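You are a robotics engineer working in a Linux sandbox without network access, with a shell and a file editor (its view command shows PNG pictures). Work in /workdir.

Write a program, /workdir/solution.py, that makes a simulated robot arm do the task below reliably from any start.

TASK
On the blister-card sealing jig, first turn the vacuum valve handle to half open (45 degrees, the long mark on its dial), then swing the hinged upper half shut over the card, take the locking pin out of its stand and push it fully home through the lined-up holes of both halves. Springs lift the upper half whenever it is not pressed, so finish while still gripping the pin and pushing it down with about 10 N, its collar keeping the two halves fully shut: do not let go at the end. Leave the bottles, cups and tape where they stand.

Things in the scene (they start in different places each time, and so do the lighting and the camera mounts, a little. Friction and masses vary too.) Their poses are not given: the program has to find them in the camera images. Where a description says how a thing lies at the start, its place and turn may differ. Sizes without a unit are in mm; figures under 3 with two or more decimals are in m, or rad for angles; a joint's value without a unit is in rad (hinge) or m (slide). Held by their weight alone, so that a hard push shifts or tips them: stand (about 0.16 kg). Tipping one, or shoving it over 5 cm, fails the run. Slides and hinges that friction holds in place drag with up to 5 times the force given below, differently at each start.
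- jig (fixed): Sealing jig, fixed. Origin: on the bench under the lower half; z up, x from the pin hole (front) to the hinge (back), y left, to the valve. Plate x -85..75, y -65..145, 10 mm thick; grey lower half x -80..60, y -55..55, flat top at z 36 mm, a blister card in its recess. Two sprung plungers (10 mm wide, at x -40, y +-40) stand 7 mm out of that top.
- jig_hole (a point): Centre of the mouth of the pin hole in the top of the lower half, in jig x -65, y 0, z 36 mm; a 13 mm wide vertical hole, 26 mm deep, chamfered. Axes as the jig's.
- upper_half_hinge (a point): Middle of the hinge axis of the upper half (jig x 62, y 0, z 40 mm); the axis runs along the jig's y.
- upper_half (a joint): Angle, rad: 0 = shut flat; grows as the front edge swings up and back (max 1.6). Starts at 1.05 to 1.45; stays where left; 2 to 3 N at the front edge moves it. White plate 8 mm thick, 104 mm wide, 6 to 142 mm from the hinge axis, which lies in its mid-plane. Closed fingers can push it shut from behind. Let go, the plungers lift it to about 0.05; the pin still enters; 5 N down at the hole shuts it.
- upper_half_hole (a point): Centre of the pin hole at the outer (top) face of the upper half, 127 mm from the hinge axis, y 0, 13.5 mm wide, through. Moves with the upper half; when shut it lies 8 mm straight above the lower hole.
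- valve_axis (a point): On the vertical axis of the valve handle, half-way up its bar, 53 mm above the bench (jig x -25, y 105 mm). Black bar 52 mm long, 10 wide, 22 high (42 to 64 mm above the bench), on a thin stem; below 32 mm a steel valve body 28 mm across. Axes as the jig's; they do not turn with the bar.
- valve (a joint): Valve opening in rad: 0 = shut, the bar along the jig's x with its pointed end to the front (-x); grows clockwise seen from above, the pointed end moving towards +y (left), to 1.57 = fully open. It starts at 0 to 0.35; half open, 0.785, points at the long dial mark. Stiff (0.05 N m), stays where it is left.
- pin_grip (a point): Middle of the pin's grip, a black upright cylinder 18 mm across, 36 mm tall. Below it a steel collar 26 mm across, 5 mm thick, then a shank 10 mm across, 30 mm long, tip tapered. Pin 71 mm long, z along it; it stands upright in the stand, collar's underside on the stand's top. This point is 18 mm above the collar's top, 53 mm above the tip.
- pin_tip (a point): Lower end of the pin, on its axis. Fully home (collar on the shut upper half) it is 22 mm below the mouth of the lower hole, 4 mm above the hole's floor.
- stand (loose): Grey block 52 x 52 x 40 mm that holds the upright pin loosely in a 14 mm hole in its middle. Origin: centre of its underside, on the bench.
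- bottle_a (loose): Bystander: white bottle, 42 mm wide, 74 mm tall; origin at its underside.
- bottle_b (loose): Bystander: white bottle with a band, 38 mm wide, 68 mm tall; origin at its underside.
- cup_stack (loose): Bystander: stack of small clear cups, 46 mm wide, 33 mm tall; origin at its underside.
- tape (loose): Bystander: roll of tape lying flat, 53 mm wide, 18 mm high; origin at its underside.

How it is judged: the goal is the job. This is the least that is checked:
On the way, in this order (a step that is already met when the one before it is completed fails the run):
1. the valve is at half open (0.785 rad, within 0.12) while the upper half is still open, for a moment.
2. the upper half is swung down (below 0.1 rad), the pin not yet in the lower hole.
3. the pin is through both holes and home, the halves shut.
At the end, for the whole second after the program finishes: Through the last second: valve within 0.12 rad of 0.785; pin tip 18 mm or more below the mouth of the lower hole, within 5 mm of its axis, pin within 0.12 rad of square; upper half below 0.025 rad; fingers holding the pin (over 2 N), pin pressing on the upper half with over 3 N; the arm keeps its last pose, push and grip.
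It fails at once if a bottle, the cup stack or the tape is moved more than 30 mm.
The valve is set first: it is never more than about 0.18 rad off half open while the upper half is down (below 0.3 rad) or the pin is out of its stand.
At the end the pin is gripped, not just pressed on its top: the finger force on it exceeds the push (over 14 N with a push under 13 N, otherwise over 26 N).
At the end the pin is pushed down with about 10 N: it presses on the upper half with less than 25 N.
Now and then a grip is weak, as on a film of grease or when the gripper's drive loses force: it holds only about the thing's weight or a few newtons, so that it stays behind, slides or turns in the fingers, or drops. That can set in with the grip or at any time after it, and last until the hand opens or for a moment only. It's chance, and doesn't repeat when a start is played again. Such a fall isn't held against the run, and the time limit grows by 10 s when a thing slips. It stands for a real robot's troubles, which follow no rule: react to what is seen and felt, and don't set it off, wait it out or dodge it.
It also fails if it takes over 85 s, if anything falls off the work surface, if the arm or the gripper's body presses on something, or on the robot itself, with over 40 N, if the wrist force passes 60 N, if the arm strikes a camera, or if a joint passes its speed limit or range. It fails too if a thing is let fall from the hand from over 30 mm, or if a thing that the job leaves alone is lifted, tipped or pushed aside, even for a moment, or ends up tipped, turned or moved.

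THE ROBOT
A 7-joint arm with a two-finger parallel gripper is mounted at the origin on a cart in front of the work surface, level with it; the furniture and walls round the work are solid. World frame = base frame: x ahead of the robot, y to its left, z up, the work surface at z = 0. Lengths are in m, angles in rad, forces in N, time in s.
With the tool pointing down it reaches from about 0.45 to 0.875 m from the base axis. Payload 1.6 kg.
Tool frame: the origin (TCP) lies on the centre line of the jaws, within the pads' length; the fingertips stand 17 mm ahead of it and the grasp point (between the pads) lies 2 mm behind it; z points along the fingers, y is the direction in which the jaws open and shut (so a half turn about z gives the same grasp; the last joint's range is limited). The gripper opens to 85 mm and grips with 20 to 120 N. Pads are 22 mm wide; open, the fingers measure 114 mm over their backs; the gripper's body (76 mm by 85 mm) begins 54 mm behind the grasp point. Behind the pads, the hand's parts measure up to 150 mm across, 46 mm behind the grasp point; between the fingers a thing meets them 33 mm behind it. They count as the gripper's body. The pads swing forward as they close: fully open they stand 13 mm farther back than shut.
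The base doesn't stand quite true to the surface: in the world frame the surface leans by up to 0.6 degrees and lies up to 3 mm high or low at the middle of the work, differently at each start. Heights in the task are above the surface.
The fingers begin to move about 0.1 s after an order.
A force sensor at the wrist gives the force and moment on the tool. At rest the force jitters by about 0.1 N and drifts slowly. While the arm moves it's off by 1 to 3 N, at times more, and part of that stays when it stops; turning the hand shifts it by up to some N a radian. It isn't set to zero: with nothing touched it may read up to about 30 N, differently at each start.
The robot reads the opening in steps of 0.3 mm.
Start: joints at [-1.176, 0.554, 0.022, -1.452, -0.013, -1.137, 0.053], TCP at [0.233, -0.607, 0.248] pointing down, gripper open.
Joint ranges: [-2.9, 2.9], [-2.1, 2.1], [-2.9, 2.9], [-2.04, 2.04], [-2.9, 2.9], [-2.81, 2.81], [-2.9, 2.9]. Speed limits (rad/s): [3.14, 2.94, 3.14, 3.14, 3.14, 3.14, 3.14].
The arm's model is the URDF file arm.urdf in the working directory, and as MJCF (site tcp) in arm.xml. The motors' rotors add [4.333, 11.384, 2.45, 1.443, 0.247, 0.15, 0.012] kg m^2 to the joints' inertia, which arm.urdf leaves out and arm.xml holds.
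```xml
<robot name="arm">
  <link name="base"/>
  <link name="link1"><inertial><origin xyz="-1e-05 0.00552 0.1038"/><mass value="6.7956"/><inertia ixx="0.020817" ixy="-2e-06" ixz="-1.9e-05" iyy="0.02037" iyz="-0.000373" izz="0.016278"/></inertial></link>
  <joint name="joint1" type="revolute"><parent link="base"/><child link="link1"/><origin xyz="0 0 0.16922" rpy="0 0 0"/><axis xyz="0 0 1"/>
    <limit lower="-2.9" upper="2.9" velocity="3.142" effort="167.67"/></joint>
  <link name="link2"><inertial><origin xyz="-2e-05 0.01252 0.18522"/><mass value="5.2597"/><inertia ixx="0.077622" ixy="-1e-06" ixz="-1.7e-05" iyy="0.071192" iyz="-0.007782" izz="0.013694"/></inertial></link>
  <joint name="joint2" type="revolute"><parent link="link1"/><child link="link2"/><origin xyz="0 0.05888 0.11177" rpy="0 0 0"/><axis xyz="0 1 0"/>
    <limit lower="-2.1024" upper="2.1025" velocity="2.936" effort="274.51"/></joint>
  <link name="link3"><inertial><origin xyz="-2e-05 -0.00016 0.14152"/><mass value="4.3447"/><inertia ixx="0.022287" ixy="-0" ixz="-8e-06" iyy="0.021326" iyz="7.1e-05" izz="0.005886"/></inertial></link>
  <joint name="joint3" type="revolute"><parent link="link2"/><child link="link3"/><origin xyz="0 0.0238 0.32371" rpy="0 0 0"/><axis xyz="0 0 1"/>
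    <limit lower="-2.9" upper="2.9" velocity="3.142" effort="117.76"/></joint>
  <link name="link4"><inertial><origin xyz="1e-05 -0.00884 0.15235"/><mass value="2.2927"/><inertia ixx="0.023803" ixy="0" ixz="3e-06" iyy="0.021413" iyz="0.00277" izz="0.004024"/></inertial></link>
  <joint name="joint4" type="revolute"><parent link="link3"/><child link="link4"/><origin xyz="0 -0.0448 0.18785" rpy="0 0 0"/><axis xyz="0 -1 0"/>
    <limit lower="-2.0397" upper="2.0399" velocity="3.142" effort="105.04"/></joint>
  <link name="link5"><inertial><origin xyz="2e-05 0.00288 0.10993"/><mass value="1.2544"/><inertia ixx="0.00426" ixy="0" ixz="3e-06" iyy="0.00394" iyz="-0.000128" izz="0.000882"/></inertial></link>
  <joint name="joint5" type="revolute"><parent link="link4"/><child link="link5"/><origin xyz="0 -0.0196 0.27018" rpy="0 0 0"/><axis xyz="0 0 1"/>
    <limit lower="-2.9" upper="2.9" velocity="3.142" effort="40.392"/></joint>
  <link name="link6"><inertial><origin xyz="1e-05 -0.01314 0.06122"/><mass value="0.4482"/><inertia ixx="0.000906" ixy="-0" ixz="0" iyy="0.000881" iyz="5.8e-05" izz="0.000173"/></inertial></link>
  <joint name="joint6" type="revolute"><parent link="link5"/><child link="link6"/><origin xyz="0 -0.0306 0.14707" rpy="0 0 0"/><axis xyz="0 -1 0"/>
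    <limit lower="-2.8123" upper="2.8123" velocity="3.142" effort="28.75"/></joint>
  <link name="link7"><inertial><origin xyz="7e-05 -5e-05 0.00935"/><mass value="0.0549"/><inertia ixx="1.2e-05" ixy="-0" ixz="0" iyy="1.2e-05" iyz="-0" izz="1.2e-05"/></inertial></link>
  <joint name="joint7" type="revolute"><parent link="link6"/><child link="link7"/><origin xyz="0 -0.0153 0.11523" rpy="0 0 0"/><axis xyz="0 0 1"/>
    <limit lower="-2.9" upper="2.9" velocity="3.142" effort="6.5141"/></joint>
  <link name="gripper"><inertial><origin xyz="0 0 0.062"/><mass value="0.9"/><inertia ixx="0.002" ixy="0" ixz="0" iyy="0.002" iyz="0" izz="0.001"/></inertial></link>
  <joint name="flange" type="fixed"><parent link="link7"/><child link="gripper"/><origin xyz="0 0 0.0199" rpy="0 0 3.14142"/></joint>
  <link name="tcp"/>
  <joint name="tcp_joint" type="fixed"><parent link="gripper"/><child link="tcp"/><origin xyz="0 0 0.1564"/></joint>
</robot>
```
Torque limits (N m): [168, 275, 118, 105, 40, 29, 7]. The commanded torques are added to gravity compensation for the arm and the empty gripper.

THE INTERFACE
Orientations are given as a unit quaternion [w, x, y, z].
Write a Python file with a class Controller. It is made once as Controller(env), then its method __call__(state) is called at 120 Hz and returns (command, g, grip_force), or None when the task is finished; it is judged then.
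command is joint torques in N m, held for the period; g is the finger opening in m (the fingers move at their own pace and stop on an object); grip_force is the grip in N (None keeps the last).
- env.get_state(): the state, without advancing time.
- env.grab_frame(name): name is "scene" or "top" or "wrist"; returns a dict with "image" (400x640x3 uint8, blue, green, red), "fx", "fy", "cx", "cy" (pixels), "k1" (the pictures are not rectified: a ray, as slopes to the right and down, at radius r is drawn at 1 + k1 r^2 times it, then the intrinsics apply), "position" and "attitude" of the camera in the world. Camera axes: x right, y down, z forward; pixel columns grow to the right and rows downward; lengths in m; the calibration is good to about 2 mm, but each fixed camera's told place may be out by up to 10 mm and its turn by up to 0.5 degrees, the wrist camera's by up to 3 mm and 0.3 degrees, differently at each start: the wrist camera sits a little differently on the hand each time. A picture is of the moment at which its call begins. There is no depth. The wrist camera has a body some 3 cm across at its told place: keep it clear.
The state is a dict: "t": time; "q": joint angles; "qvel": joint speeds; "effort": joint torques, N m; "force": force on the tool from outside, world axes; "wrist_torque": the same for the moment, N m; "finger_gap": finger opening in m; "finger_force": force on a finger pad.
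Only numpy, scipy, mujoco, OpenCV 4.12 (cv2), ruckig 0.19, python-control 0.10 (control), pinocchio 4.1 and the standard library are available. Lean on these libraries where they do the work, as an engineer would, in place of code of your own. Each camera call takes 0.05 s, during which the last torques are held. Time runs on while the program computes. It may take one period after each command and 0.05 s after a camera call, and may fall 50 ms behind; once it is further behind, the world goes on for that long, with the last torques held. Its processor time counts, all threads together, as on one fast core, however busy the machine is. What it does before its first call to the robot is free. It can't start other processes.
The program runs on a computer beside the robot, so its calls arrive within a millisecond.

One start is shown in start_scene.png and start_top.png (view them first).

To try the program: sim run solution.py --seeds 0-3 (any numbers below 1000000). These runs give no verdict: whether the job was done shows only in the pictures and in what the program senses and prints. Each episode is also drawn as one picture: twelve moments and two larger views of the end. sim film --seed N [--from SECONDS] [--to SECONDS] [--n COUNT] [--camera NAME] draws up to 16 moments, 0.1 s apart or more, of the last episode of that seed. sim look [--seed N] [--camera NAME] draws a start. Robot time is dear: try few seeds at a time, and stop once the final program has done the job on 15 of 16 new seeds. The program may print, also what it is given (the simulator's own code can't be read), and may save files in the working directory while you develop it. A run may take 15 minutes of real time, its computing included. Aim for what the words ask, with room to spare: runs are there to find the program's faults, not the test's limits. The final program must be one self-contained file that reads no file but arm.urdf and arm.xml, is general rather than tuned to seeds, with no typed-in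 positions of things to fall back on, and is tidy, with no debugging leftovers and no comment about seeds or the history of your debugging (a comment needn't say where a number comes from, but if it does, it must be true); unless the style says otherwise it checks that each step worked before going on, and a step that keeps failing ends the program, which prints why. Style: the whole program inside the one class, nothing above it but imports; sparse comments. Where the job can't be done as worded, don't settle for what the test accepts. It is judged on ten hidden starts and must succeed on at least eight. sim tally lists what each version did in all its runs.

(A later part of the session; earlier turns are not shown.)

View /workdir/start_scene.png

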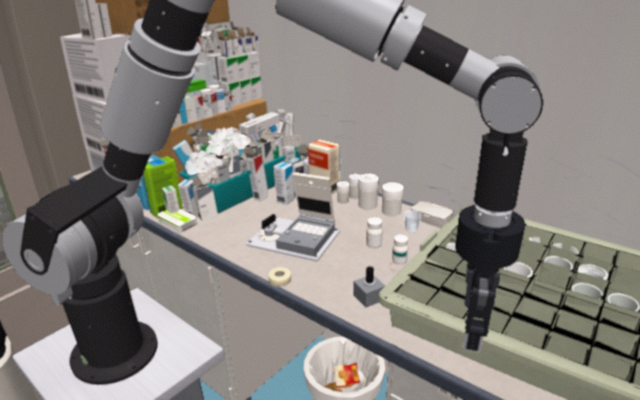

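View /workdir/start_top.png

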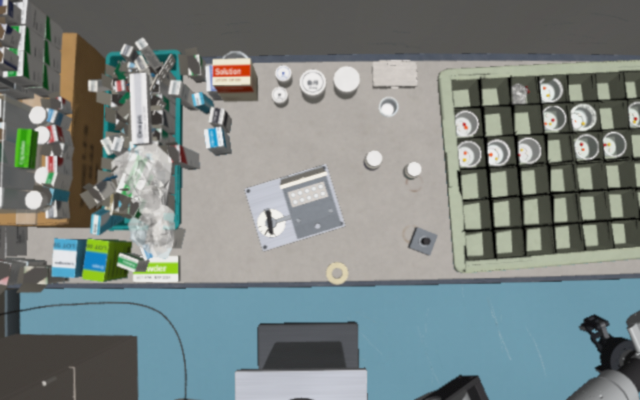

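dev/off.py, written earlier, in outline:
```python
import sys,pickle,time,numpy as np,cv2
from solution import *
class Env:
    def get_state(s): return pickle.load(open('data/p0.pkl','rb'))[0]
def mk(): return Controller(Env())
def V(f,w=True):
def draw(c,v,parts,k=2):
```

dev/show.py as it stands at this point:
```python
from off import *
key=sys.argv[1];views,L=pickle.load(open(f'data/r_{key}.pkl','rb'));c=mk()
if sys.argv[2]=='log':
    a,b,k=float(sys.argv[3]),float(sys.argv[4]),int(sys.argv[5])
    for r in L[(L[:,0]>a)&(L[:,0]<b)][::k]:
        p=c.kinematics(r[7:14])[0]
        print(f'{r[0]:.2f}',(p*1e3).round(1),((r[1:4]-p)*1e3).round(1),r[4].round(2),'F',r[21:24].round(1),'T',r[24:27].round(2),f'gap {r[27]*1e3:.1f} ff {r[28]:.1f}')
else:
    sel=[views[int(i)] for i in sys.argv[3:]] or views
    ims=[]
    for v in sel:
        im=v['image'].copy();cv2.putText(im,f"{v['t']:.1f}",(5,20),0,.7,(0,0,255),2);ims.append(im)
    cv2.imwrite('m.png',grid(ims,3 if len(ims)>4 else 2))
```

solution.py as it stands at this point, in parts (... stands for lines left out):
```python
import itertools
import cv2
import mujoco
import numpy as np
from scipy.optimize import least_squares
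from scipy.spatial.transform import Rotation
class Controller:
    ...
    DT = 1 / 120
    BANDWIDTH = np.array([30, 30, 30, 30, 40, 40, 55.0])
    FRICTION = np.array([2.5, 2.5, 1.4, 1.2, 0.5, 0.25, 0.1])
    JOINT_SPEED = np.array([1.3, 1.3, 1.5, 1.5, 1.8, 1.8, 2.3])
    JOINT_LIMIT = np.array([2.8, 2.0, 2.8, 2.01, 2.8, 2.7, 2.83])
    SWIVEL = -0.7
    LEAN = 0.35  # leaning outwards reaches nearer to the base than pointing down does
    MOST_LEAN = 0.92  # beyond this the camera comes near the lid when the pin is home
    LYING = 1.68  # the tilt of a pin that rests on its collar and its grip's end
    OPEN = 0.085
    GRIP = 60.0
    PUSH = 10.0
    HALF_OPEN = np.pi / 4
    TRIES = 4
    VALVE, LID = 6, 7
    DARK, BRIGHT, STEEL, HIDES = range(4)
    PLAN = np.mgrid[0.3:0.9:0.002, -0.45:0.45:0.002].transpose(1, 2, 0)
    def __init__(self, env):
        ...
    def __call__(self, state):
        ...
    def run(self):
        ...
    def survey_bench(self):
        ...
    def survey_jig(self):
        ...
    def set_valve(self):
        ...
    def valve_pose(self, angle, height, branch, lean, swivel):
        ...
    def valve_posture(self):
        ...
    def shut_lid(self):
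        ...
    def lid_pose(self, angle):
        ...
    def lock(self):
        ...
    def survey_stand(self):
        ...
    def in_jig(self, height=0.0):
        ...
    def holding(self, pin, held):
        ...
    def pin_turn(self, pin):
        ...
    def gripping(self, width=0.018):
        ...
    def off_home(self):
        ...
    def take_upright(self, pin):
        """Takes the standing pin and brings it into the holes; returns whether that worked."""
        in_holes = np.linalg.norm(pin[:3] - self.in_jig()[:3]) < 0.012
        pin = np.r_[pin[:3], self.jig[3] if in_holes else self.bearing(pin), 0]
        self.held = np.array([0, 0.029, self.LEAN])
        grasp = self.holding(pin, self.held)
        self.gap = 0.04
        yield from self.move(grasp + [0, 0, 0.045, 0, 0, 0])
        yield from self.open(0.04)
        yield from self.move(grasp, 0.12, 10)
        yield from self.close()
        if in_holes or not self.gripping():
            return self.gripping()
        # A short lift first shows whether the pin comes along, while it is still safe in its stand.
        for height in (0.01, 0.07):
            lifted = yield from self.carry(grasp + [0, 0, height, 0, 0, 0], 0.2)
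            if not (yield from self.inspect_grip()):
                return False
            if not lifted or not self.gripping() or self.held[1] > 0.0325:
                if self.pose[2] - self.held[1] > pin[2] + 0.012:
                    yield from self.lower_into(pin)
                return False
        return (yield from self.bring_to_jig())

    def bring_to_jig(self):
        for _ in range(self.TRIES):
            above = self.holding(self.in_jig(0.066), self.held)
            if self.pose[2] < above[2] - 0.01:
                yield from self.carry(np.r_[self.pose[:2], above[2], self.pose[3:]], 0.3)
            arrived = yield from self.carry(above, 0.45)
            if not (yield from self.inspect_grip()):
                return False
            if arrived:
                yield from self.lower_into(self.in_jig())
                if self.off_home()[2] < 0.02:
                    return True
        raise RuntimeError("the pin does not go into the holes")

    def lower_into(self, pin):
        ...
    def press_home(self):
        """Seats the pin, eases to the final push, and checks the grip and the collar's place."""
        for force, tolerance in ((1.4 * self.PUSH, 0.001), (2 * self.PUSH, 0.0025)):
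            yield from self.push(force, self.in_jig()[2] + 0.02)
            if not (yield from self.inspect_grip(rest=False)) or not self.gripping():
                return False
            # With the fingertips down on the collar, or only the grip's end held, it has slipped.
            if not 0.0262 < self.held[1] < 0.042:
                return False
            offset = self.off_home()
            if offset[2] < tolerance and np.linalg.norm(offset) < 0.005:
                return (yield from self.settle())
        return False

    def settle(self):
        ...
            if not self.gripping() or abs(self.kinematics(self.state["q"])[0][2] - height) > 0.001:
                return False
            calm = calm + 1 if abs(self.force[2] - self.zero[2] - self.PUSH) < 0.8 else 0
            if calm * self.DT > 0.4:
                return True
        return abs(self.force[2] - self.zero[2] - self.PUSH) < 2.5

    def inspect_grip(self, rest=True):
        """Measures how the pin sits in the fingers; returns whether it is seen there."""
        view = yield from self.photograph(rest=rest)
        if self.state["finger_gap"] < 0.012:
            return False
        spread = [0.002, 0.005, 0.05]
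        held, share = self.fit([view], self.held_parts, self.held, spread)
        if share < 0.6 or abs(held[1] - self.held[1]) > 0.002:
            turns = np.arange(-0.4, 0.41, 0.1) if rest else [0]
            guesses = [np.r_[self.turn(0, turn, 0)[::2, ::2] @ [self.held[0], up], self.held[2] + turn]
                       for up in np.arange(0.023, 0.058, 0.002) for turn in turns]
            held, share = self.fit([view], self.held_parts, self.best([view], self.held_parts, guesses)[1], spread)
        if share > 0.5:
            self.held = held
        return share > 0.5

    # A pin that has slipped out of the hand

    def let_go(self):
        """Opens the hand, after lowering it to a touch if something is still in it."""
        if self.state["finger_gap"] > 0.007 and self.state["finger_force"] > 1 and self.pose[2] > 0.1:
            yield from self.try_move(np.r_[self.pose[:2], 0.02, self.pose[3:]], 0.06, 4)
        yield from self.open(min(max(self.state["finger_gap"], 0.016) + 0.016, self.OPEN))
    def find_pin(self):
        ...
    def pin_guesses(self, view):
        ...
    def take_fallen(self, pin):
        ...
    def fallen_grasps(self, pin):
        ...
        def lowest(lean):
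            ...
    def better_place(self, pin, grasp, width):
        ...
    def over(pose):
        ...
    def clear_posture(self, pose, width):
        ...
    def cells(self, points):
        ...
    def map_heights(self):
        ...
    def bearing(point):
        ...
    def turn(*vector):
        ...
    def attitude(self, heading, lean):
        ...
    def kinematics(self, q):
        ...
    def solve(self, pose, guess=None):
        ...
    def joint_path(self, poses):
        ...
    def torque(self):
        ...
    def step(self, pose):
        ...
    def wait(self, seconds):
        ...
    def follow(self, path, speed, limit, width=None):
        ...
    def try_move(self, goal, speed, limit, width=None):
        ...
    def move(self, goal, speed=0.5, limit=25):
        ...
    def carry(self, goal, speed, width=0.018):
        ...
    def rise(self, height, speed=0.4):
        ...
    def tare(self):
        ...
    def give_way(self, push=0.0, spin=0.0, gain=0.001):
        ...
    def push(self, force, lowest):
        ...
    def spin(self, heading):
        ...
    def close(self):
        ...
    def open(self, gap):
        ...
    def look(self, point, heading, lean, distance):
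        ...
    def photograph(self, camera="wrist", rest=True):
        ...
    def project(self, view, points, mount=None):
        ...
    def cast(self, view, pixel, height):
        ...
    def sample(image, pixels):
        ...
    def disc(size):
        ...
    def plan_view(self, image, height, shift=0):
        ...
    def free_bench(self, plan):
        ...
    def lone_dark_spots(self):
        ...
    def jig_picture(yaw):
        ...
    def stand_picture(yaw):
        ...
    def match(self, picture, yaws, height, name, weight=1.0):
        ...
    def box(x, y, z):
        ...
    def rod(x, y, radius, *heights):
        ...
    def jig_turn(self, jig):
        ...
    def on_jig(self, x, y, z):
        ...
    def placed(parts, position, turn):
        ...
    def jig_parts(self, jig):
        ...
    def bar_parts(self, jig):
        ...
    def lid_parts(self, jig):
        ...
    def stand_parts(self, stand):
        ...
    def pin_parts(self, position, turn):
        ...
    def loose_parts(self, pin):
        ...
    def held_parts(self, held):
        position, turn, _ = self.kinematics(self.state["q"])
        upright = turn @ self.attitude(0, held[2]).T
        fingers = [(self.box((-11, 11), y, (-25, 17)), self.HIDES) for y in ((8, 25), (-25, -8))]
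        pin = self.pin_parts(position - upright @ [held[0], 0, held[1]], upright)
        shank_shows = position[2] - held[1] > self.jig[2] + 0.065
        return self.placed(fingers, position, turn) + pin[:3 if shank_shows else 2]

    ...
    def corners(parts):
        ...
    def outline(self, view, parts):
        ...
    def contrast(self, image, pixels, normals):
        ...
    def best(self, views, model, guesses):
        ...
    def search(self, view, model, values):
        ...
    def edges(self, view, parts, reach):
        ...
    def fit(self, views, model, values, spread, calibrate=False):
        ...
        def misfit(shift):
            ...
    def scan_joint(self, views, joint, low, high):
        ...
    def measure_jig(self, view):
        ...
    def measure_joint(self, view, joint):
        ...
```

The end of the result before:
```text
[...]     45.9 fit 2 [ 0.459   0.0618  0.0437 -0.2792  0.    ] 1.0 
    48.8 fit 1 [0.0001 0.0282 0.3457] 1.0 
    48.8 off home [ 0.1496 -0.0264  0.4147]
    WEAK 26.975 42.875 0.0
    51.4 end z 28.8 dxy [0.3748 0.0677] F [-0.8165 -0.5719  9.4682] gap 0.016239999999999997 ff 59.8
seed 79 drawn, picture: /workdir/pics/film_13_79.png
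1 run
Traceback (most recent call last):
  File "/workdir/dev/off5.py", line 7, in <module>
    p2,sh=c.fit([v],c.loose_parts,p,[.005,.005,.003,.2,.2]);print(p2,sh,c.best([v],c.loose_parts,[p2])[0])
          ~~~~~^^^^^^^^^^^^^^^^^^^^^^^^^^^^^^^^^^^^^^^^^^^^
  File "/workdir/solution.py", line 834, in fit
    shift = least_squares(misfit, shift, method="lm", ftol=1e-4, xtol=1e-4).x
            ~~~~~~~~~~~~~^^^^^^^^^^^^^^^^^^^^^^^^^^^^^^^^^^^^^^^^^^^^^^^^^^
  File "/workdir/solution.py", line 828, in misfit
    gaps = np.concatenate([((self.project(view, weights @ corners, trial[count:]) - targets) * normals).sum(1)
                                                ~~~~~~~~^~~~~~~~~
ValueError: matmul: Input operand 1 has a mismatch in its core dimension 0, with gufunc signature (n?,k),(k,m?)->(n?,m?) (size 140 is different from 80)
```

```bash
cd /workdir; python - <<'E'
s=open('solution.py').read()
def rep(a,b,n=1):
    global s
    assert s.count(a)>=1,a
    s=s.replace(a,b)
rep("shank_shows = position[2] - held[1] >","shank_shows = position[2] - self.held[1] >")
a=s.index("    def inspect_grip");b=s.index("    # A pin that has slipped")
s=s[:a]+'''    def inspect_grip(self, may_turn=True, rest=True):
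        """Measures how the pin sits in the fingers; returns whether it is seen there."""
        view = yield from self.photograph(rest=rest)
        if self.state["finger_gap"] < 0.012:
            return False
        spread = [0.002 * may_turn, 0.005, 0.05 * may_turn]
        held, share = self.fit([view], self.held_parts, self.held, spread)
        if share < 0.75 or abs(held[1] - self.held[1]) > 0.002:
            turns = np.linspace(-0.4, 0.4, 9) if may_turn else [0]
            guesses = [np.r_[self.turn(0, turn, 0)[::2, ::2] @ [self.held[0], up], self.held[2] + turn]
                       for up in np.arange(0.023, 0.058, 0.001 if len(turns) == 1 else 0.002) for turn in turns]
            held, share = self.fit([view], self.held_parts, self.best([view], self.held_parts, guesses)[1], spread)
        if share > 0.5:
            self.held = held
        return share > 0.5

'''+s[b:]
rep("np.arange(0.023, 0.058, 0.001 if len(turns) == 1 else 0.002)","np.arange(0.023, 0.058, 0.0015)")
rep('''            if not (yield from self.inspect_grip()):
                return False
            if not lifted or not self.gripping() or self.held[1] > 0.0325:
                if self.pose[2] - self.held[1] > pin[2] + 0.012:''','''            seen = yield from self.inspect_grip(may_turn=False)
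            if not lifted or not self.gripping() or self.held[1] > 0.0325:
                if seen and self.pose[2] - self.held[1] > pin[2] + 0.012:''')
rep('''            if not (yield from self.inspect_grip()):
                return False
            if arrived:''','''            if not (yield from self.inspect_grip()) and not self.gripping():
                return False
            if arrived:''')
rep('''            if not (yield from self.inspect_grip(rest=False)) or not self.gripping():
                return False
            # With the fingertips down on the collar, or only the grip's end held, it has slipped.
            if not 0.0262 < self.held[1] < 0.042:
                return False
''','''            yield from self.inspect_grip(may_turn=False, rest=False)
            # With the fingertips down on the collar, or only the grip's end held, it has slipped.
            if not self.gripping() or not 0.026 < self.held[1] < 0.042:
                return False
''')
rep("if offset[2] < tolerance and","if -0.0025 < offset[2] < tolerance and")
open('solution.py','w').write(s)
E
cat > dev/off9.py <<'E'
from off import *
for key in sys.argv[1:]:
  views,L=pickle.load(open(f'data/r_{key}.pkl','rb'));c=mk()
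  for v in views:
    r=L[np.searchsorted(L[:,0],v['t'])-1]
    if v['t']<25 or r[27]>.03: continue
    v=V(v);c.mount=v['mount'];c.jig=v['jig'];c.state['q']=v['q'];c.state['finger_gap']=r[27]
    def ph(rest=True):
        return v
        yield
    c.photograph=ph;o=[]
    for mt in (False,True):
        c.held=np.array([0,.029,.35]) if v['pose'][4]<.5 and v['pose'][4]>0 else v['held']
        try: next(c.inspect_grip(mt))
        except StopIteration as e: o+=[e.value,c.held]
    print(key,round(v['t'],1),v['pose'][2].round(3),*o)
E
python dev/off9.py 4848_83 4848_84 3216_2 9570; wc solution.py; sed -n 1,480p solution.py
```

```text
4848_83 27.3 0.079 True [0.     0.0382 0.35  ] True [0.022  0.0443 0.6631]
4848_83 32.7 0.078 True [0.     0.0284 0.35  ] True [0.0021 0.03   0.2606]
4848_83 33.5 0.138 True [0.     0.0285 0.35  ] True [0.0007 0.0289 0.3757]
4848_83 34.9 0.139 True [0.     0.0286 0.35  ] True [0.0003 0.0286 0.3681]
4848_83 37.4 0.137 False [0.    0.029 0.35 ] False [0.    0.029 0.35 ]
4848_83 43.3 0.065 True [0.     0.0224 0.35  ] True [0.0063 0.0251 0.586 ]
4848_83 48.8 0.071 True [0.     0.0281 0.35  ] True [0.0001 0.0282 0.3457]
4848_84 27.2 0.096 True [0.     0.0575 0.35  ] True [0.0026 0.0616 0.3091]
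3216_2 27.9 0.142 True [0.     0.0286 0.35  ] True [0.0004 0.0289 0.3588]
3216_2 28.9 0.142 False [0.    0.029 0.35 ] False [0.    0.029 0.35 ]
3216_2 36.3 0.14 True [0.0125 0.0284 0.92  ] True [0.0116 0.028  0.9283]
3216_2 40.1 0.14 True [0.0116 0.0281 0.9283] True [0.0112 0.028  0.93  ]
3216_2 44.1 0.075 True [0.0112 0.0277 0.93  ] True [0.0118 0.0282 0.9094]
9570 27.7 0.143 True [0.     0.0287 0.35  ] True [0.0008 0.0292 0.3717]
9570 29.4 0.12 True [0.     0.0287 0.35  ] True [0.0008 0.0292 0.371 ]
9570 34.0 0.081 True [0.    0.034 0.35 ] True [0.     0.0339 0.3553]
  857  5066 45121 solution.py
import itertools

import cv2
import mujoco
import numpy as np
from scipy.optimize import least_squares
from scipy.spatial.transform import Rotation


class Controller:
    """Sets the valve, shuts the upper half (the lid) and pushes the locking pin home.

    The job is a generator that yields once a control period. Shapes are in mm, all else is SI.
    pose:  x, y, z of the TCP, heading (where the wrist camera lies), lean (that way), joint 3
    jig:   x, y, z, yaw, two tilts, the valve's angle, the lid's angle
    stand: x, y, z, yaw, the pin's offset from its middle
    pin:   x, y, z of the collar's underside, heading of the tip, tilt from upright
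    held:  the TCP's place out from and above the collar and the hand's lean, were the pin upright
    """

    DT = 1 / 120
    BANDWIDTH = np.array([30, 30, 30, 30, 40, 40, 55.0])
    FRICTION = np.array([2.5, 2.5, 1.4, 1.2, 0.5, 0.25, 0.1])
    JOINT_SPEED = np.array([1.3, 1.3, 1.5, 1.5, 1.8, 1.8, 2.3])
    JOINT_LIMIT = np.array([2.8, 2.0, 2.8, 2.01, 2.8, 2.7, 2.83])
    SWIVEL = -0.7
    LEAN = 0.35  # leaning outwards reaches nearer to the base than pointing down does
    MOST_LEAN = 0.92  # beyond this the camera comes near the lid when the pin is home
    LYING = 1.68  # the tilt of a pin that rests on its collar and its grip's end
    OPEN = 0.085
    GRIP = 60.0
    PUSH = 10.0
    HALF_OPEN = np.pi / 4
    TRIES = 4
    VALVE, LID = 6, 7
    DARK, BRIGHT, STEEL, HIDES = range(4)
    PLAN = np.mgrid[0.3:0.9:0.002, -0.45:0.45:0.002].transpose(1, 2, 0)

    def __init__(self, env):
        self.env = env
        self.model = mujoco.MjModel.from_xml_path("arm.xml")
        self.model.opt.gravity[:] = 0
        self.model.opt.disableflags |= mujoco.mjtDisableBit.mjDSBL_CONSTRAINT
        self.data = mujoco.MjData(self.model)
        self.finger_mask = np.zeros((400, 640), np.uint8)
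        self.finger_mask[245:, :215] = self.finger_mask[245:, 400:] = self.finger_mask[350:] = 1
        self.mount = np.zeros(6)
        self.jig = self.stand = self.held = self.heights = None
        self.top_view = self.rough_stand = None
        self.jig_views = []
        self.gap = self.OPEN
        self.resting = False
        self.state = env.get_state()
        self.force, self.zero = self.state["force"].copy(), self.state["force"].copy()
        self.q = self.state["q"].copy()
        self.target, self.rate, self.integral = self.q.copy(), np.zeros(7), np.zeros(7)
        position, turn, _ = self.kinematics(self.q)
        self.pose = np.r_[position, self.bearing(turn[:, 0]), 0, self.q[2]]
        self.job = self.run()

    def __call__(self, state):
        self.state = state
        self.force += 0.35 * (state["force"] - self.force)
        try:
            next(self.job)
        except StopIteration:
            return None
        except RuntimeError as reason:
            print(f"Stopped at {state['t']:.1f} s: {reason}")
            return None
        return self.torque(), self.gap, self.GRIP

    def run(self):
        yield from self.survey_bench()
        yield from self.survey_jig()
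        yield from self.set_valve()
        yield from self.shut_lid()
        yield from self.lock()

    # The valve and the lid

    def survey_bench(self):
        self.top_view = yield from self.photograph("top")
        x, y, yaw = self.match(self.jig_picture, np.arange(-0.7, 0.71, 0.07), 0.03, "jig")
        self.jig = np.array([x, y, 0, yaw, 0, 0, 0.17, 1.25])
        x, y, yaw = self.match(self.stand_picture, np.arange(0, 1.5, 0.2), 0.04, "pin's stand", self.lone_dark_spots())
        self.stand = self.rough_stand = np.array([x, y, 0, yaw, 0, 0])

    def survey_jig(self):
        # Views from several sides also tell how the wrist camera sits on the hand.
        for turn, lean in ((-1.2, self.LEAN), (0.1, 0), (1.5, 0)):
            view = yield from self.look(self.on_jig(-25, 45, 30), self.jig[3] + turn, lean, 0.22)
            if not self.jig_views:
                self.jig = self.search(view, self.jig_parts, self.jig)
            self.measure_jig(view)

    def set_valve(self):
        posture = self.valve_posture()
        for height in (250, 150):
            yield from self.move(self.valve_pose(self.HALF_OPEN / 2, height, *posture))
        self.measure_jig((yield from self.photograph()))
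        for _ in range(self.TRIES):
            # The hand goes up and down part-turned, which keeps its knuckles off the lid's corner.
            yield from self.open(0.034)
            yield from self.move(self.valve_pose(max(self.jig[self.VALVE], 0.4), 62, *posture), 0.15, 15)
            yield from self.move(self.valve_pose(self.jig[self.VALVE], 62, *posture), 0.15, 15)
            yield from self.close()
            yield from self.spin(self.valve_pose(self.HALF_OPEN, 62, *posture)[3])
            yield from self.open(0.042)
            yield from self.rise(self.jig[2] + 0.15, 0.25)
            yield from self.open(self.OPEN)
            self.measure_joint((yield from self.photograph()), self.VALVE)
            if abs(self.jig[self.VALVE] - self.HALF_OPEN) < 0.04:
                return
        raise RuntimeError(f"the valve stays at {self.jig[self.VALVE]:.2f} rad")

    def valve_pose(self, angle, height, branch, lean, swivel):
        # The camera goes on the pointed end's side, away from the open lid.
        return np.r_[self.on_jig(-25, 105, height), self.jig[3] + branch - angle, lean, swivel]

    def valve_posture(self):
        """The way round, least lean and swivel that reach the valve and leave the last joint most room."""
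        for lean in (0, -0.06, -0.12, -0.18):
            options = []
            for branch, swivel in itertools.product((np.pi, -np.pi), np.arange(-1.1, 0.31, 0.05)):
                q = self.solve(self.valve_pose(self.HALF_OPEN, 62, branch, lean, swivel))
                if (abs(q) < self.JOINT_LIMIT - 0.02).all():
                    short = max(0, abs(q[6] + self.jig[self.VALVE] - self.HALF_OPEN) - self.JOINT_LIMIT[6])
                    options.append((short + 0.1 * abs(swivel) + 0.3 * (branch < 0), branch, lean, swivel))
            if options:
                return min(options)[1:]
        raise RuntimeError("the valve is out of reach")

    def shut_lid(self):
        for _ in range(self.TRIES):
            yield from self.rise(0.25)
            self.gap = 0.0
            start = self.jig[self.LID] + 0.15
            yield from self.move(np.r_[self.lid_pose(start)[:2], 0.25, self.lid_pose(start)[3:]])
            yield from self.move(self.lid_pose(start), 0.2, 15)
            yield from self.follow(lambda s: self.lid_pose(start + s * (0.025 - start)), 0.09, 30)
            yield from self.wait(0.2)
            yield from self.rise(0.11)
            self.gap = self.OPEN
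            view = yield from self.look(self.on_jig(-45, 10, 44), self.jig[3], self.LEAN, 0.11)
            self.measure_joint(view, self.LID)
            if self.jig[self.LID] < 0.085:
                return
        raise RuntimeError(f"the upper half stays at {self.jig[self.LID]:.2f} rad")

    def lid_pose(self, angle):
        """The pose in which an edge of the shut fingertips lies on the lid's back, beside the hole."""
        along = np.array([-np.cos(angle), 0, np.sin(angle)])
        back = np.array([np.sin(angle), 0, np.cos(angle)])
        tip = [62, -22, 40] + 120 * along + (4 + 11 * abs(np.sin(angle - self.LEAN))) * back
        tcp = tip + 17 * np.array([np.sin(self.LEAN), 0, np.cos(self.LEAN)])
        return np.r_[self.on_jig(*tcp), self.jig[3], self.LEAN, self.SWIVEL]

    # The pin

    def lock(self):
        pin = yield from self.survey_stand()
        for attempt in range(2 * self.TRIES):
            if attempt:
                yield from self.let_go()
                pin = yield from self.find_pin()
            if pin[4] > 0:
                ready = yield from self.take_fallen(pin)
            else:
                ready = yield from self.take_upright(pin)
            if ready and (yield from self.press_home()):
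                return
        raise RuntimeError("the pin keeps slipping")

    def survey_stand(self):
        views = []
        for turn, lean, distance in ((0.6, 0.25, 0.15), (0, self.LEAN, 0.095)):
            heading = self.bearing(self.stand) + turn
            views.append((yield from self.look(self.stand[:3] + [0, 0, 0.05], heading, lean, distance)))
            if len(views) == 1:
                self.stand = self.search(views[0], self.stand_parts, self.stand)
            self.stand, share = self.fit(views, self.stand_parts, self.stand, [0.02, 0.02, 0.004, 0.3, 0.002, 0.002])
        if share < 0.5:
            raise RuntimeError("the pin is not to be seen in its stand")
        return np.r_[self.stand[:3] + [*self.stand[4:], 0.04], self.bearing(self.stand), 0]

    def in_jig(self, height=0.0):
        """The pin upright on the holes' axis, this high above home."""
        return np.r_[self.on_jig(-65, 0, 44 + 1000 * height), self.jig[3], 0]

    def holding(self, pin, held):
        return np.r_[pin[:3] + self.pin_turn(pin) @ [held[0], 0, held[1]], pin[3], held[2] - pin[4], self.SWIVEL]

    def pin_turn(self, pin):
        return self.turn(0, 0, pin[3]) @ self.turn(0, -pin[4], 0)

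    def gripping(self, width=0.018):
        return abs(self.state["finger_gap"] - width + 0.001) < 0.004 and self.state["finger_force"] > 0.6 * self.GRIP

    def off_home(self):
        """Where the held pin's collar is, from its place when home."""
        position = self.kinematics(self.state["q"])[0]
        return position - self.holding(self.in_jig(), self.held)[:3]

    def take_upright(self, pin):
        """Takes the standing pin and brings it into the holes; returns whether that worked."""
        in_holes = np.linalg.norm(pin[:3] - self.in_jig()[:3]) < 0.012
        pin = np.r_[pin[:3], self.jig[3] if in_holes else self.bearing(pin), 0]
        self.held = np.array([0, 0.029, self.LEAN])
        grasp = self.holding(pin, self.held)
        self.gap = 0.04
        yield from self.move(grasp + [0, 0, 0.045, 0, 0, 0])
        yield from self.open(0.04)
        yield from self.move(grasp, 0.12, 10)
        yield from self.close()
        if in_holes or not self.gripping():
            return self.gripping()
        # A short lift first shows whether the pin comes along, while it is still safe in its stand.
        for height in (0.01, 0.07):
            lifted = yield from self.carry(grasp + [0, 0, height, 0, 0, 0], 0.2)
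            seen = yield from self.inspect_grip(may_turn=False)
            if not lifted or not self.gripping() or self.held[1] > 0.0325:
                if seen and self.pose[2] - self.held[1] > pin[2] + 0.012:
                    yield from self.lower_into(pin)
                return False
        return (yield from self.bring_to_jig())

    def bring_to_jig(self):
        for _ in range(self.TRIES):
            above = self.holding(self.in_jig(0.066), self.held)
            if self.pose[2] < above[2] - 0.01:
                yield from self.carry(np.r_[self.pose[:2], above[2], self.pose[3:]], 0.3)
            arrived = yield from self.carry(above, 0.45)
            if not (yield from self.inspect_grip()) and not self.gripping():
                return False
            if arrived:
                yield from self.lower_into(self.in_jig())
                if self.off_home()[2] < 0.02:
                    return True
        raise RuntimeError("the pin does not go into the holes")

    def lower_into(self, pin):
        seated = self.holding(pin, self.held)
        if self.pose[2] > seated[2] + 0.035:
            yield from self.try_move(seated + [0, 0, 0.041, 0, 0, 0], 0.1, 8)
        yield from self.tare()
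        yield from self.try_move(seated + [0, 0, 0.008, 0, 0, 0], 0.05, 4)
        yield from self.push(0.5 * self.PUSH, seated[2] - 0.007)

    def press_home(self):
        """Seats the pin, eases to the final push, and checks the grip and the collar's place."""
        for force, tolerance in ((1.4 * self.PUSH, 0.001), (2 * self.PUSH, 0.0025)):
            yield from self.push(force, self.in_jig()[2] + 0.02)
            yield from self.inspect_grip(may_turn=False, rest=False)
            # With the fingertips down on the collar, or only the grip's end held, it has slipped.
            if not self.gripping() or not 0.026 < self.held[1] < 0.042:
                return False
            offset = self.off_home()
            if -0.0025 < offset[2] < tolerance and np.linalg.norm(offset) < 0.005:
                return (yield from self.settle())
        return False

    def settle(self):
        height, calm = self.kinematics(self.state["q"])[0][2], 0
        for _ in range(round(4 / self.DT)):
            yield from self.give_way(self.PUSH, gain=0.0006)
            if not self.gripping() or abs(self.kinematics(self.state["q"])[0][2] - height) > 0.001:
                return False
            calm = calm + 1 if abs(self.force[2] - self.zero[2] - self.PUSH) < 0.8 else 0
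            if calm * self.DT > 0.4:
                return True
        return abs(self.force[2] - self.zero[2] - self.PUSH) < 2.5

    def inspect_grip(self, may_turn=True, rest=True):
        """Measures how the pin sits in the fingers; returns whether it is seen there."""
        view = yield from self.photograph(rest=rest)
        if self.state["finger_gap"] < 0.012:
            return False
        spread = [0.002 * may_turn, 0.005, 0.05 * may_turn]
        held, share = self.fit([view], self.held_parts, self.held, spread)
        if share < 0.75 or abs(held[1] - self.held[1]) > 0.002:
            turns = np.linspace(-0.4, 0.4, 9) if may_turn else [0]
            guesses = [np.r_[self.turn(0, turn, 0)[::2, ::2] @ [self.held[0], up], self.held[2] + turn]
                       for up in np.arange(0.023, 0.058, 0.0015) for turn in turns]
            held, share = self.fit([view], self.held_parts, self.best([view], self.held_parts, guesses)[1], spread)
        if share > 0.5:
            self.held = held
        return share > 0.5

    # A pin that has slipped out of the hand

    def let_go(self):
        """Opens the hand, after lowering it to a touch if something is still in it."""
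        if self.state["finger_gap"] > 0.007 and self.state["finger_force"] > 1 and self.pose[2] > 0.1:
            yield from self.try_move(np.r_[self.pose[:2], 0.02, self.pose[3:]], 0.06, 4)
        yield from self.open(min(max(self.state["finger_gap"], 0.016) + 0.016, self.OPEN))

    def find_pin(self):
        lost_at, middle = self.pose[:2], (self.stand[:2] + self.in_jig()[:2]) / 2
        yield from self.rise(max(self.pose[2], 0.14))
        self.gap = self.OPEN
        for spot in (lost_at, middle, middle + [0.1, 0], self.jig[:2], self.stand[:2] - [0.05, 0]):
            spot = spot * max(1, 0.43 / np.linalg.norm(spot))
            view = yield from self.look(np.r_[spot, 0.02], self.bearing(spot), 0.2, 0.2)
            self.map_heights()
            _, pin = self.best([view], self.loose_parts, self.pin_guesses(view))
            spread = [0.005, 0.005, 0.003] + ([0.2, 0.1] if pin[4] else [0, 0])
            pin, share = self.fit([view], self.loose_parts, pin, spread)
            if share < 0.6 or self.best([view], self.loose_parts, [pin])[0] < 0.35:
                continue
            centre = pin[:3] + self.pin_turn(pin) @ [0, 0, 0.008]
            closer = yield from self.look(centre, self.bearing(pin) + 0.6, self.LEAN, 0.16 - min(pin[2], 0.04))
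            pin, share = self.fit([view, closer], self.loose_parts, pin, spread)
            if share > 0.55:
                return pin
        raise RuntimeError("the pin is not to be found")

    def pin_guesses(self, view):
        """The pin in the jig's holes, or standing or lying with its grip on any black patch of that size."""
        guesses = [self.in_jig(height) for height in (0, 0.003, 0.006)]
        grey, patches = cv2.GaussianBlur(view["grey"], (0, 0), 1), []
        for darkness in (0.25, 0.33, 0.42):
            black = np.uint8((grey < darkness * np.percentile(grey[:245], 75)) & (self.finger_mask == 0))
            _, _, stats, centres = cv2.connectedComponentsWithStats(cv2.morphologyEx(black, cv2.MORPH_OPEN, self.disc(13)))
            for centre in centres[(stats[:, 4] > 300) & (stats[:, 4] < 1800)]:
                if all(np.linalg.norm(centre - patch) > 4 for patch in patches):
                    patches.append(centre)
        patches.sort(key=lambda patch: np.linalg.norm(patch - [320, 150]))
        for patch, level in itertools.product(patches[:5], np.unique(self.heights[0])[:-1]):
            grip = self.cast(view, patch, self.stand[2] + level + 0.0225)
            if level > 0.03 and self.heights[0][self.cells(grip[None])] == level:
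                guesses += [np.r_[grip + shift, 0, 0] for shift in 0.001 * self.box((-1.5, 0, 1.5), (-1.5, 0, 1.5), (-22.5,))]
            grip = self.cast(view, patch, self.stand[2] + level + 0.0105)
            if self.heights[0][self.cells(grip[None])] == level:
                for heading, along in itertools.product(np.arange(0, 2 * np.pi, np.pi / 20), (0.0225, 0.026)):
                    axis = self.pin_turn([0, 0, 0, heading, self.LYING])[:, 2]
                    guesses.append(np.r_[grip - along * axis, heading, self.LYING])
        return guesses

    def take_fallen(self, pin):
        """Takes the pin with a slanting hand that can stand it up, or else lays it where one can."""
        for grasp, width, held in self.fallen_grasps(pin):
            grasp = self.clear_posture(grasp, width)
            release = self.better_place(pin, grasp, width) if grasp is not None and held is None else grasp
            if release is not None:
                break
        else:
            raise RuntimeError("the hand has no room to take the fallen pin")
        self.gap = width + 0.011
        yield from self.move(self.over(grasp))
        if not (yield from self.try_move(grasp + [0, 0, 0.02, 0, 0, 0], 0.25, 10)):
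            return False
        yield from self.try_move(grasp, 0.05, 4)
        yield from self.close()
        if not self.gripping(width):
            return False
        yield from self.carry(self.over(grasp), 0.3, width)
        if held is not None:
            self.held = held
            return (yield from self.inspect_grip()) and (yield from self.bring_to_jig())
        if self.gripping(width) and (yield from self.carry(self.over(release), 0.4, width)):
            yield from self.try_move(release + [0, 0, 0.012, 0, 0, 0], 0.25, 8)
            yield from self.try_move(release - [0, 0, 0.003, 0, 0, 0], 0.03, 2.5)
        return False

    def fallen_grasps(self, pin):
        """Hand poses with the width they take, best first, and with `held` if they can stand the pin up."""
        def lowest(lean):
            return 0.017 * np.cos(lean) + 0.011 * abs(np.sin(lean)) + 0.003 - 0.0128

        for lean in (self.MOST_LEAN, self.MOST_LEAN - 0.15):
            held = np.array([max((lowest(lean - pin[4]) - 0.029 * np.cos(pin[4])) / np.sin(pin[4]), 0.004), 0.029, lean])
            yield self.holding(pin, held), 0.018, held
        grip, shank, grip_end, ends = (0.026, 0.018, 0), (-0.018, 0.01, 0), (0.038, 0.018, 0), (0.005, 0.071, np.pi / 2)
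        for (along, width, turn), lean, flip in itertools.product((grip, shank, grip_end, ends), (0, -0.35, 0.35, -0.6), (0, np.pi)):
            heading, height = pin[3] + turn + flip, lowest(lean) - (0.008 if turn else 0)
            aside = height * np.tan(lean) + (0.005 * np.sign(lean) if turn else 0)
            centre = pin[:2] + along * self.pin_turn(pin)[:2, 2] + aside * np.array([np.cos(heading), np.sin(heading)])
            yield np.r_[centre, pin[2] + height, heading, lean, self.SWIVEL], width, None

    def better_place(self, pin, grasp, width):
        """The pose that lays the pin, held as in the grasp, where the best grasp has room."""
        middle = (self.stand[:2] + self.in_jig()[:2]) / 2
        spots = middle + np.mgrid[-0.06:0.13:0.02, -0.1:0.11:0.02].reshape(2, -1).T
        for spot in sorted(spots, key=lambda spot: np.linalg.norm(spot - middle)):
            if spot[0] < 0.41 or self.heights[1][self.cells(np.r_[spot, 0] + self.rod(0, 0, 0.045, 0))].max() > 0:
                continue
            for turn in (1.9, -1.9, 2.3, -2.3):
                goal = np.r_[spot, self.stand[2] + 0.0128, self.bearing(spot) + turn, pin[4]]
                position = goal[:3] + self.turn(0, 0, goal[3] - pin[3]) @ (grasp[:3] - pin[:3])
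                release = self.clear_posture(np.r_[position, grasp[3] + goal[3] - pin[3], grasp[4:]], width)
                if release is not None and self.clear_posture(*next(self.fallen_grasps(goal))[:2]) is not None:
                    return release
        return None

    @staticmethod
    def over(pose):
        return np.r_[pose[:2], 0.14, pose[3:]]

    def clear_posture(self, pose, width):
        """The pose with a way round and a swivel that reach it from above, or None if there is no room."""
        half = 500 * width + 5.5
        layers = ((9 if half > 30 else 17, 11, half + 8), (0, 11, half + 11), (-20, 14, half + 16),
                  (-35, 20, min(half + 38, 72)), (-48, 20, 73), (-58, 42, 66), (-130, 45, 45))
        hand = [self.box(np.linspace(-x, x, 5), np.linspace(-y, y, 15), (z,)) for z, x, y in layers]
        camera = self.box((47, 67, 87), (-20, 0, 20), (-146, -106))
        points = pose[:3] + 0.001 * np.vstack([*hand, camera]) @ self.attitude(*pose[3:5]).T
        if (points[:, 2] < self.heights[1][self.cells(points)] + self.stand[2] - 0.003).any():
            return None
        turn = (pose[3] - self.bearing(pose) + np.pi) % (2 * np.pi) - np.pi
        turns = (turn, turn - 2 * np.pi * np.sign(turn)) if abs(turn) > 2.2 else (turn,)
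        for turn, swivel in itertools.product(turns, (self.SWIVEL, -0.3, -1.0, 0.2)):
            goal = np.r_[pose[:3], self.bearing(pose) + turn, pose[4], swivel]
            joints = self.joint_path(np.vstack([np.linspace(self.pose, self.over(goal), 9), goal]))
            if (abs(joints) < self.JOINT_LIMIT - 0.02).all() and joints[:, 5].max() < -0.2:
                return goal
        return None

    def cells(self, points):
        index = np.clip(np.round((points[:, :2] - self.PLAN[0, 0]) / 0.002), 0, np.subtract(self.PLAN.shape[:2], 1))
        return tuple(index.astype(int).T)

    def map_heights(self):
        """Two plans of heights: what the pin can lie on, and what the hand must stay above."""
        plan = self.plan_view(self.top_view["image"], 0.03, self.rough_stand[:2] - self.stand[:2])
        free = self.free_bench(plan)
        things, red = np.uint8(~free), plan[..., 2]
        low = cv2.dilate(things * (red > np.median(red[free]) + 12), self.disc(5))
        tall = cv2.morphologyEx(things, cv2.MORPH_OPEN, self.disc(17))
        others, known = np.float32(np.maximum(0.022 * low, 0.085 * tall)), np.zeros(things.shape, np.float32)
        for corners, height in ((self.on_jig(*self.box((-85, 75), (-65, 145), (0,)).T), 0.01),
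                                (self.stand_parts(self.stand)[1][0], 0.04),
                                (self.on_jig(*self.box((-80, 70), (-55, 55), (0,)).T), 0.048),
                                (self.on_jig(*self.rod(-25, 105, 28, 0).T), 0.064)):
            polygon = cv2.convexHull(np.int32(self.cells(corners)[::-1]).T.copy())
            cv2.polylines(cv2.fillConvexPoly(others, polygon, 0), [polygon], True, 0, 14)
            cv2.fillConvexPoly(known, polygon, height)
        self.heights = known, cv2.dilate(np.maximum(known, cv2.dilate(others, self.disc(5))), self.disc(3))

    # Motion

    @staticmethod
    def bearing(point):
        return np.arctan2(point[1], point[0])

    @staticmethod
    def turn(*vector):
        return cv2.Rodrigues(np.array(vector, float))[0]

    def attitude(self, heading, lean):
        return self.turn(0, 0, heading) @ self.turn(0, lean, 0) * [1, -1, -1]

    def kinematics(self, q):
        self.data.qpos[:] = q
        mujoco.mj_kinematics(self.model, self.data)
        mujoco.mj_comPos(self.model, self.data)
        jacobian = np.zeros((6, 7))
        mujoco.mj_jacSite(self.model, self.data, jacobian[:3], jacobian[3:], 0)
        return self.data.site_xpos[0].copy(), self.data.site_xmat[0].reshape(3, 3).copy(), jacobian

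    def solve(self, pose, guess=None):
        """Inverse kinematics by Newton's method; out of all joint ranges if there is no answer."""
        if guess is None:
            bearing, swivel = self.bearing(pose), pose[5]
            guess = [bearing - 0.7 * swivel, 0.7, 0, -1.8, -0.7 * swivel, -0.9, bearing - pose[3] + 0.6 * swivel]
        q, free, attitude = np.array(guess), [0, 1, 3, 4, 5, 6], self.attitude(*pose[3:5])
        q[2] = pose[5]
        for _ in range(20):
            position, turn, jacobian = self.kinematics(q)
            error = np.r_[pose[:3] - position, Rotation.from_matrix(attitude @ turn.T).as_rotvec()]
            step = np.linalg.solve(jacobian[:, free], error)
            q[free] += step / max(1, abs(step).max() / 0.3)
            if abs(step).max() < 1e-3:
                return q
        return np.full(7, 10.0)

    def joint_path(self, poses):
        joints = [self.solve(poses[0], self.q)]
        for pose in poses[1:]:
            joints.append(self.solve(pose, joints[-1]) if joints[-1][0] < np.pi else joints[-1])
```

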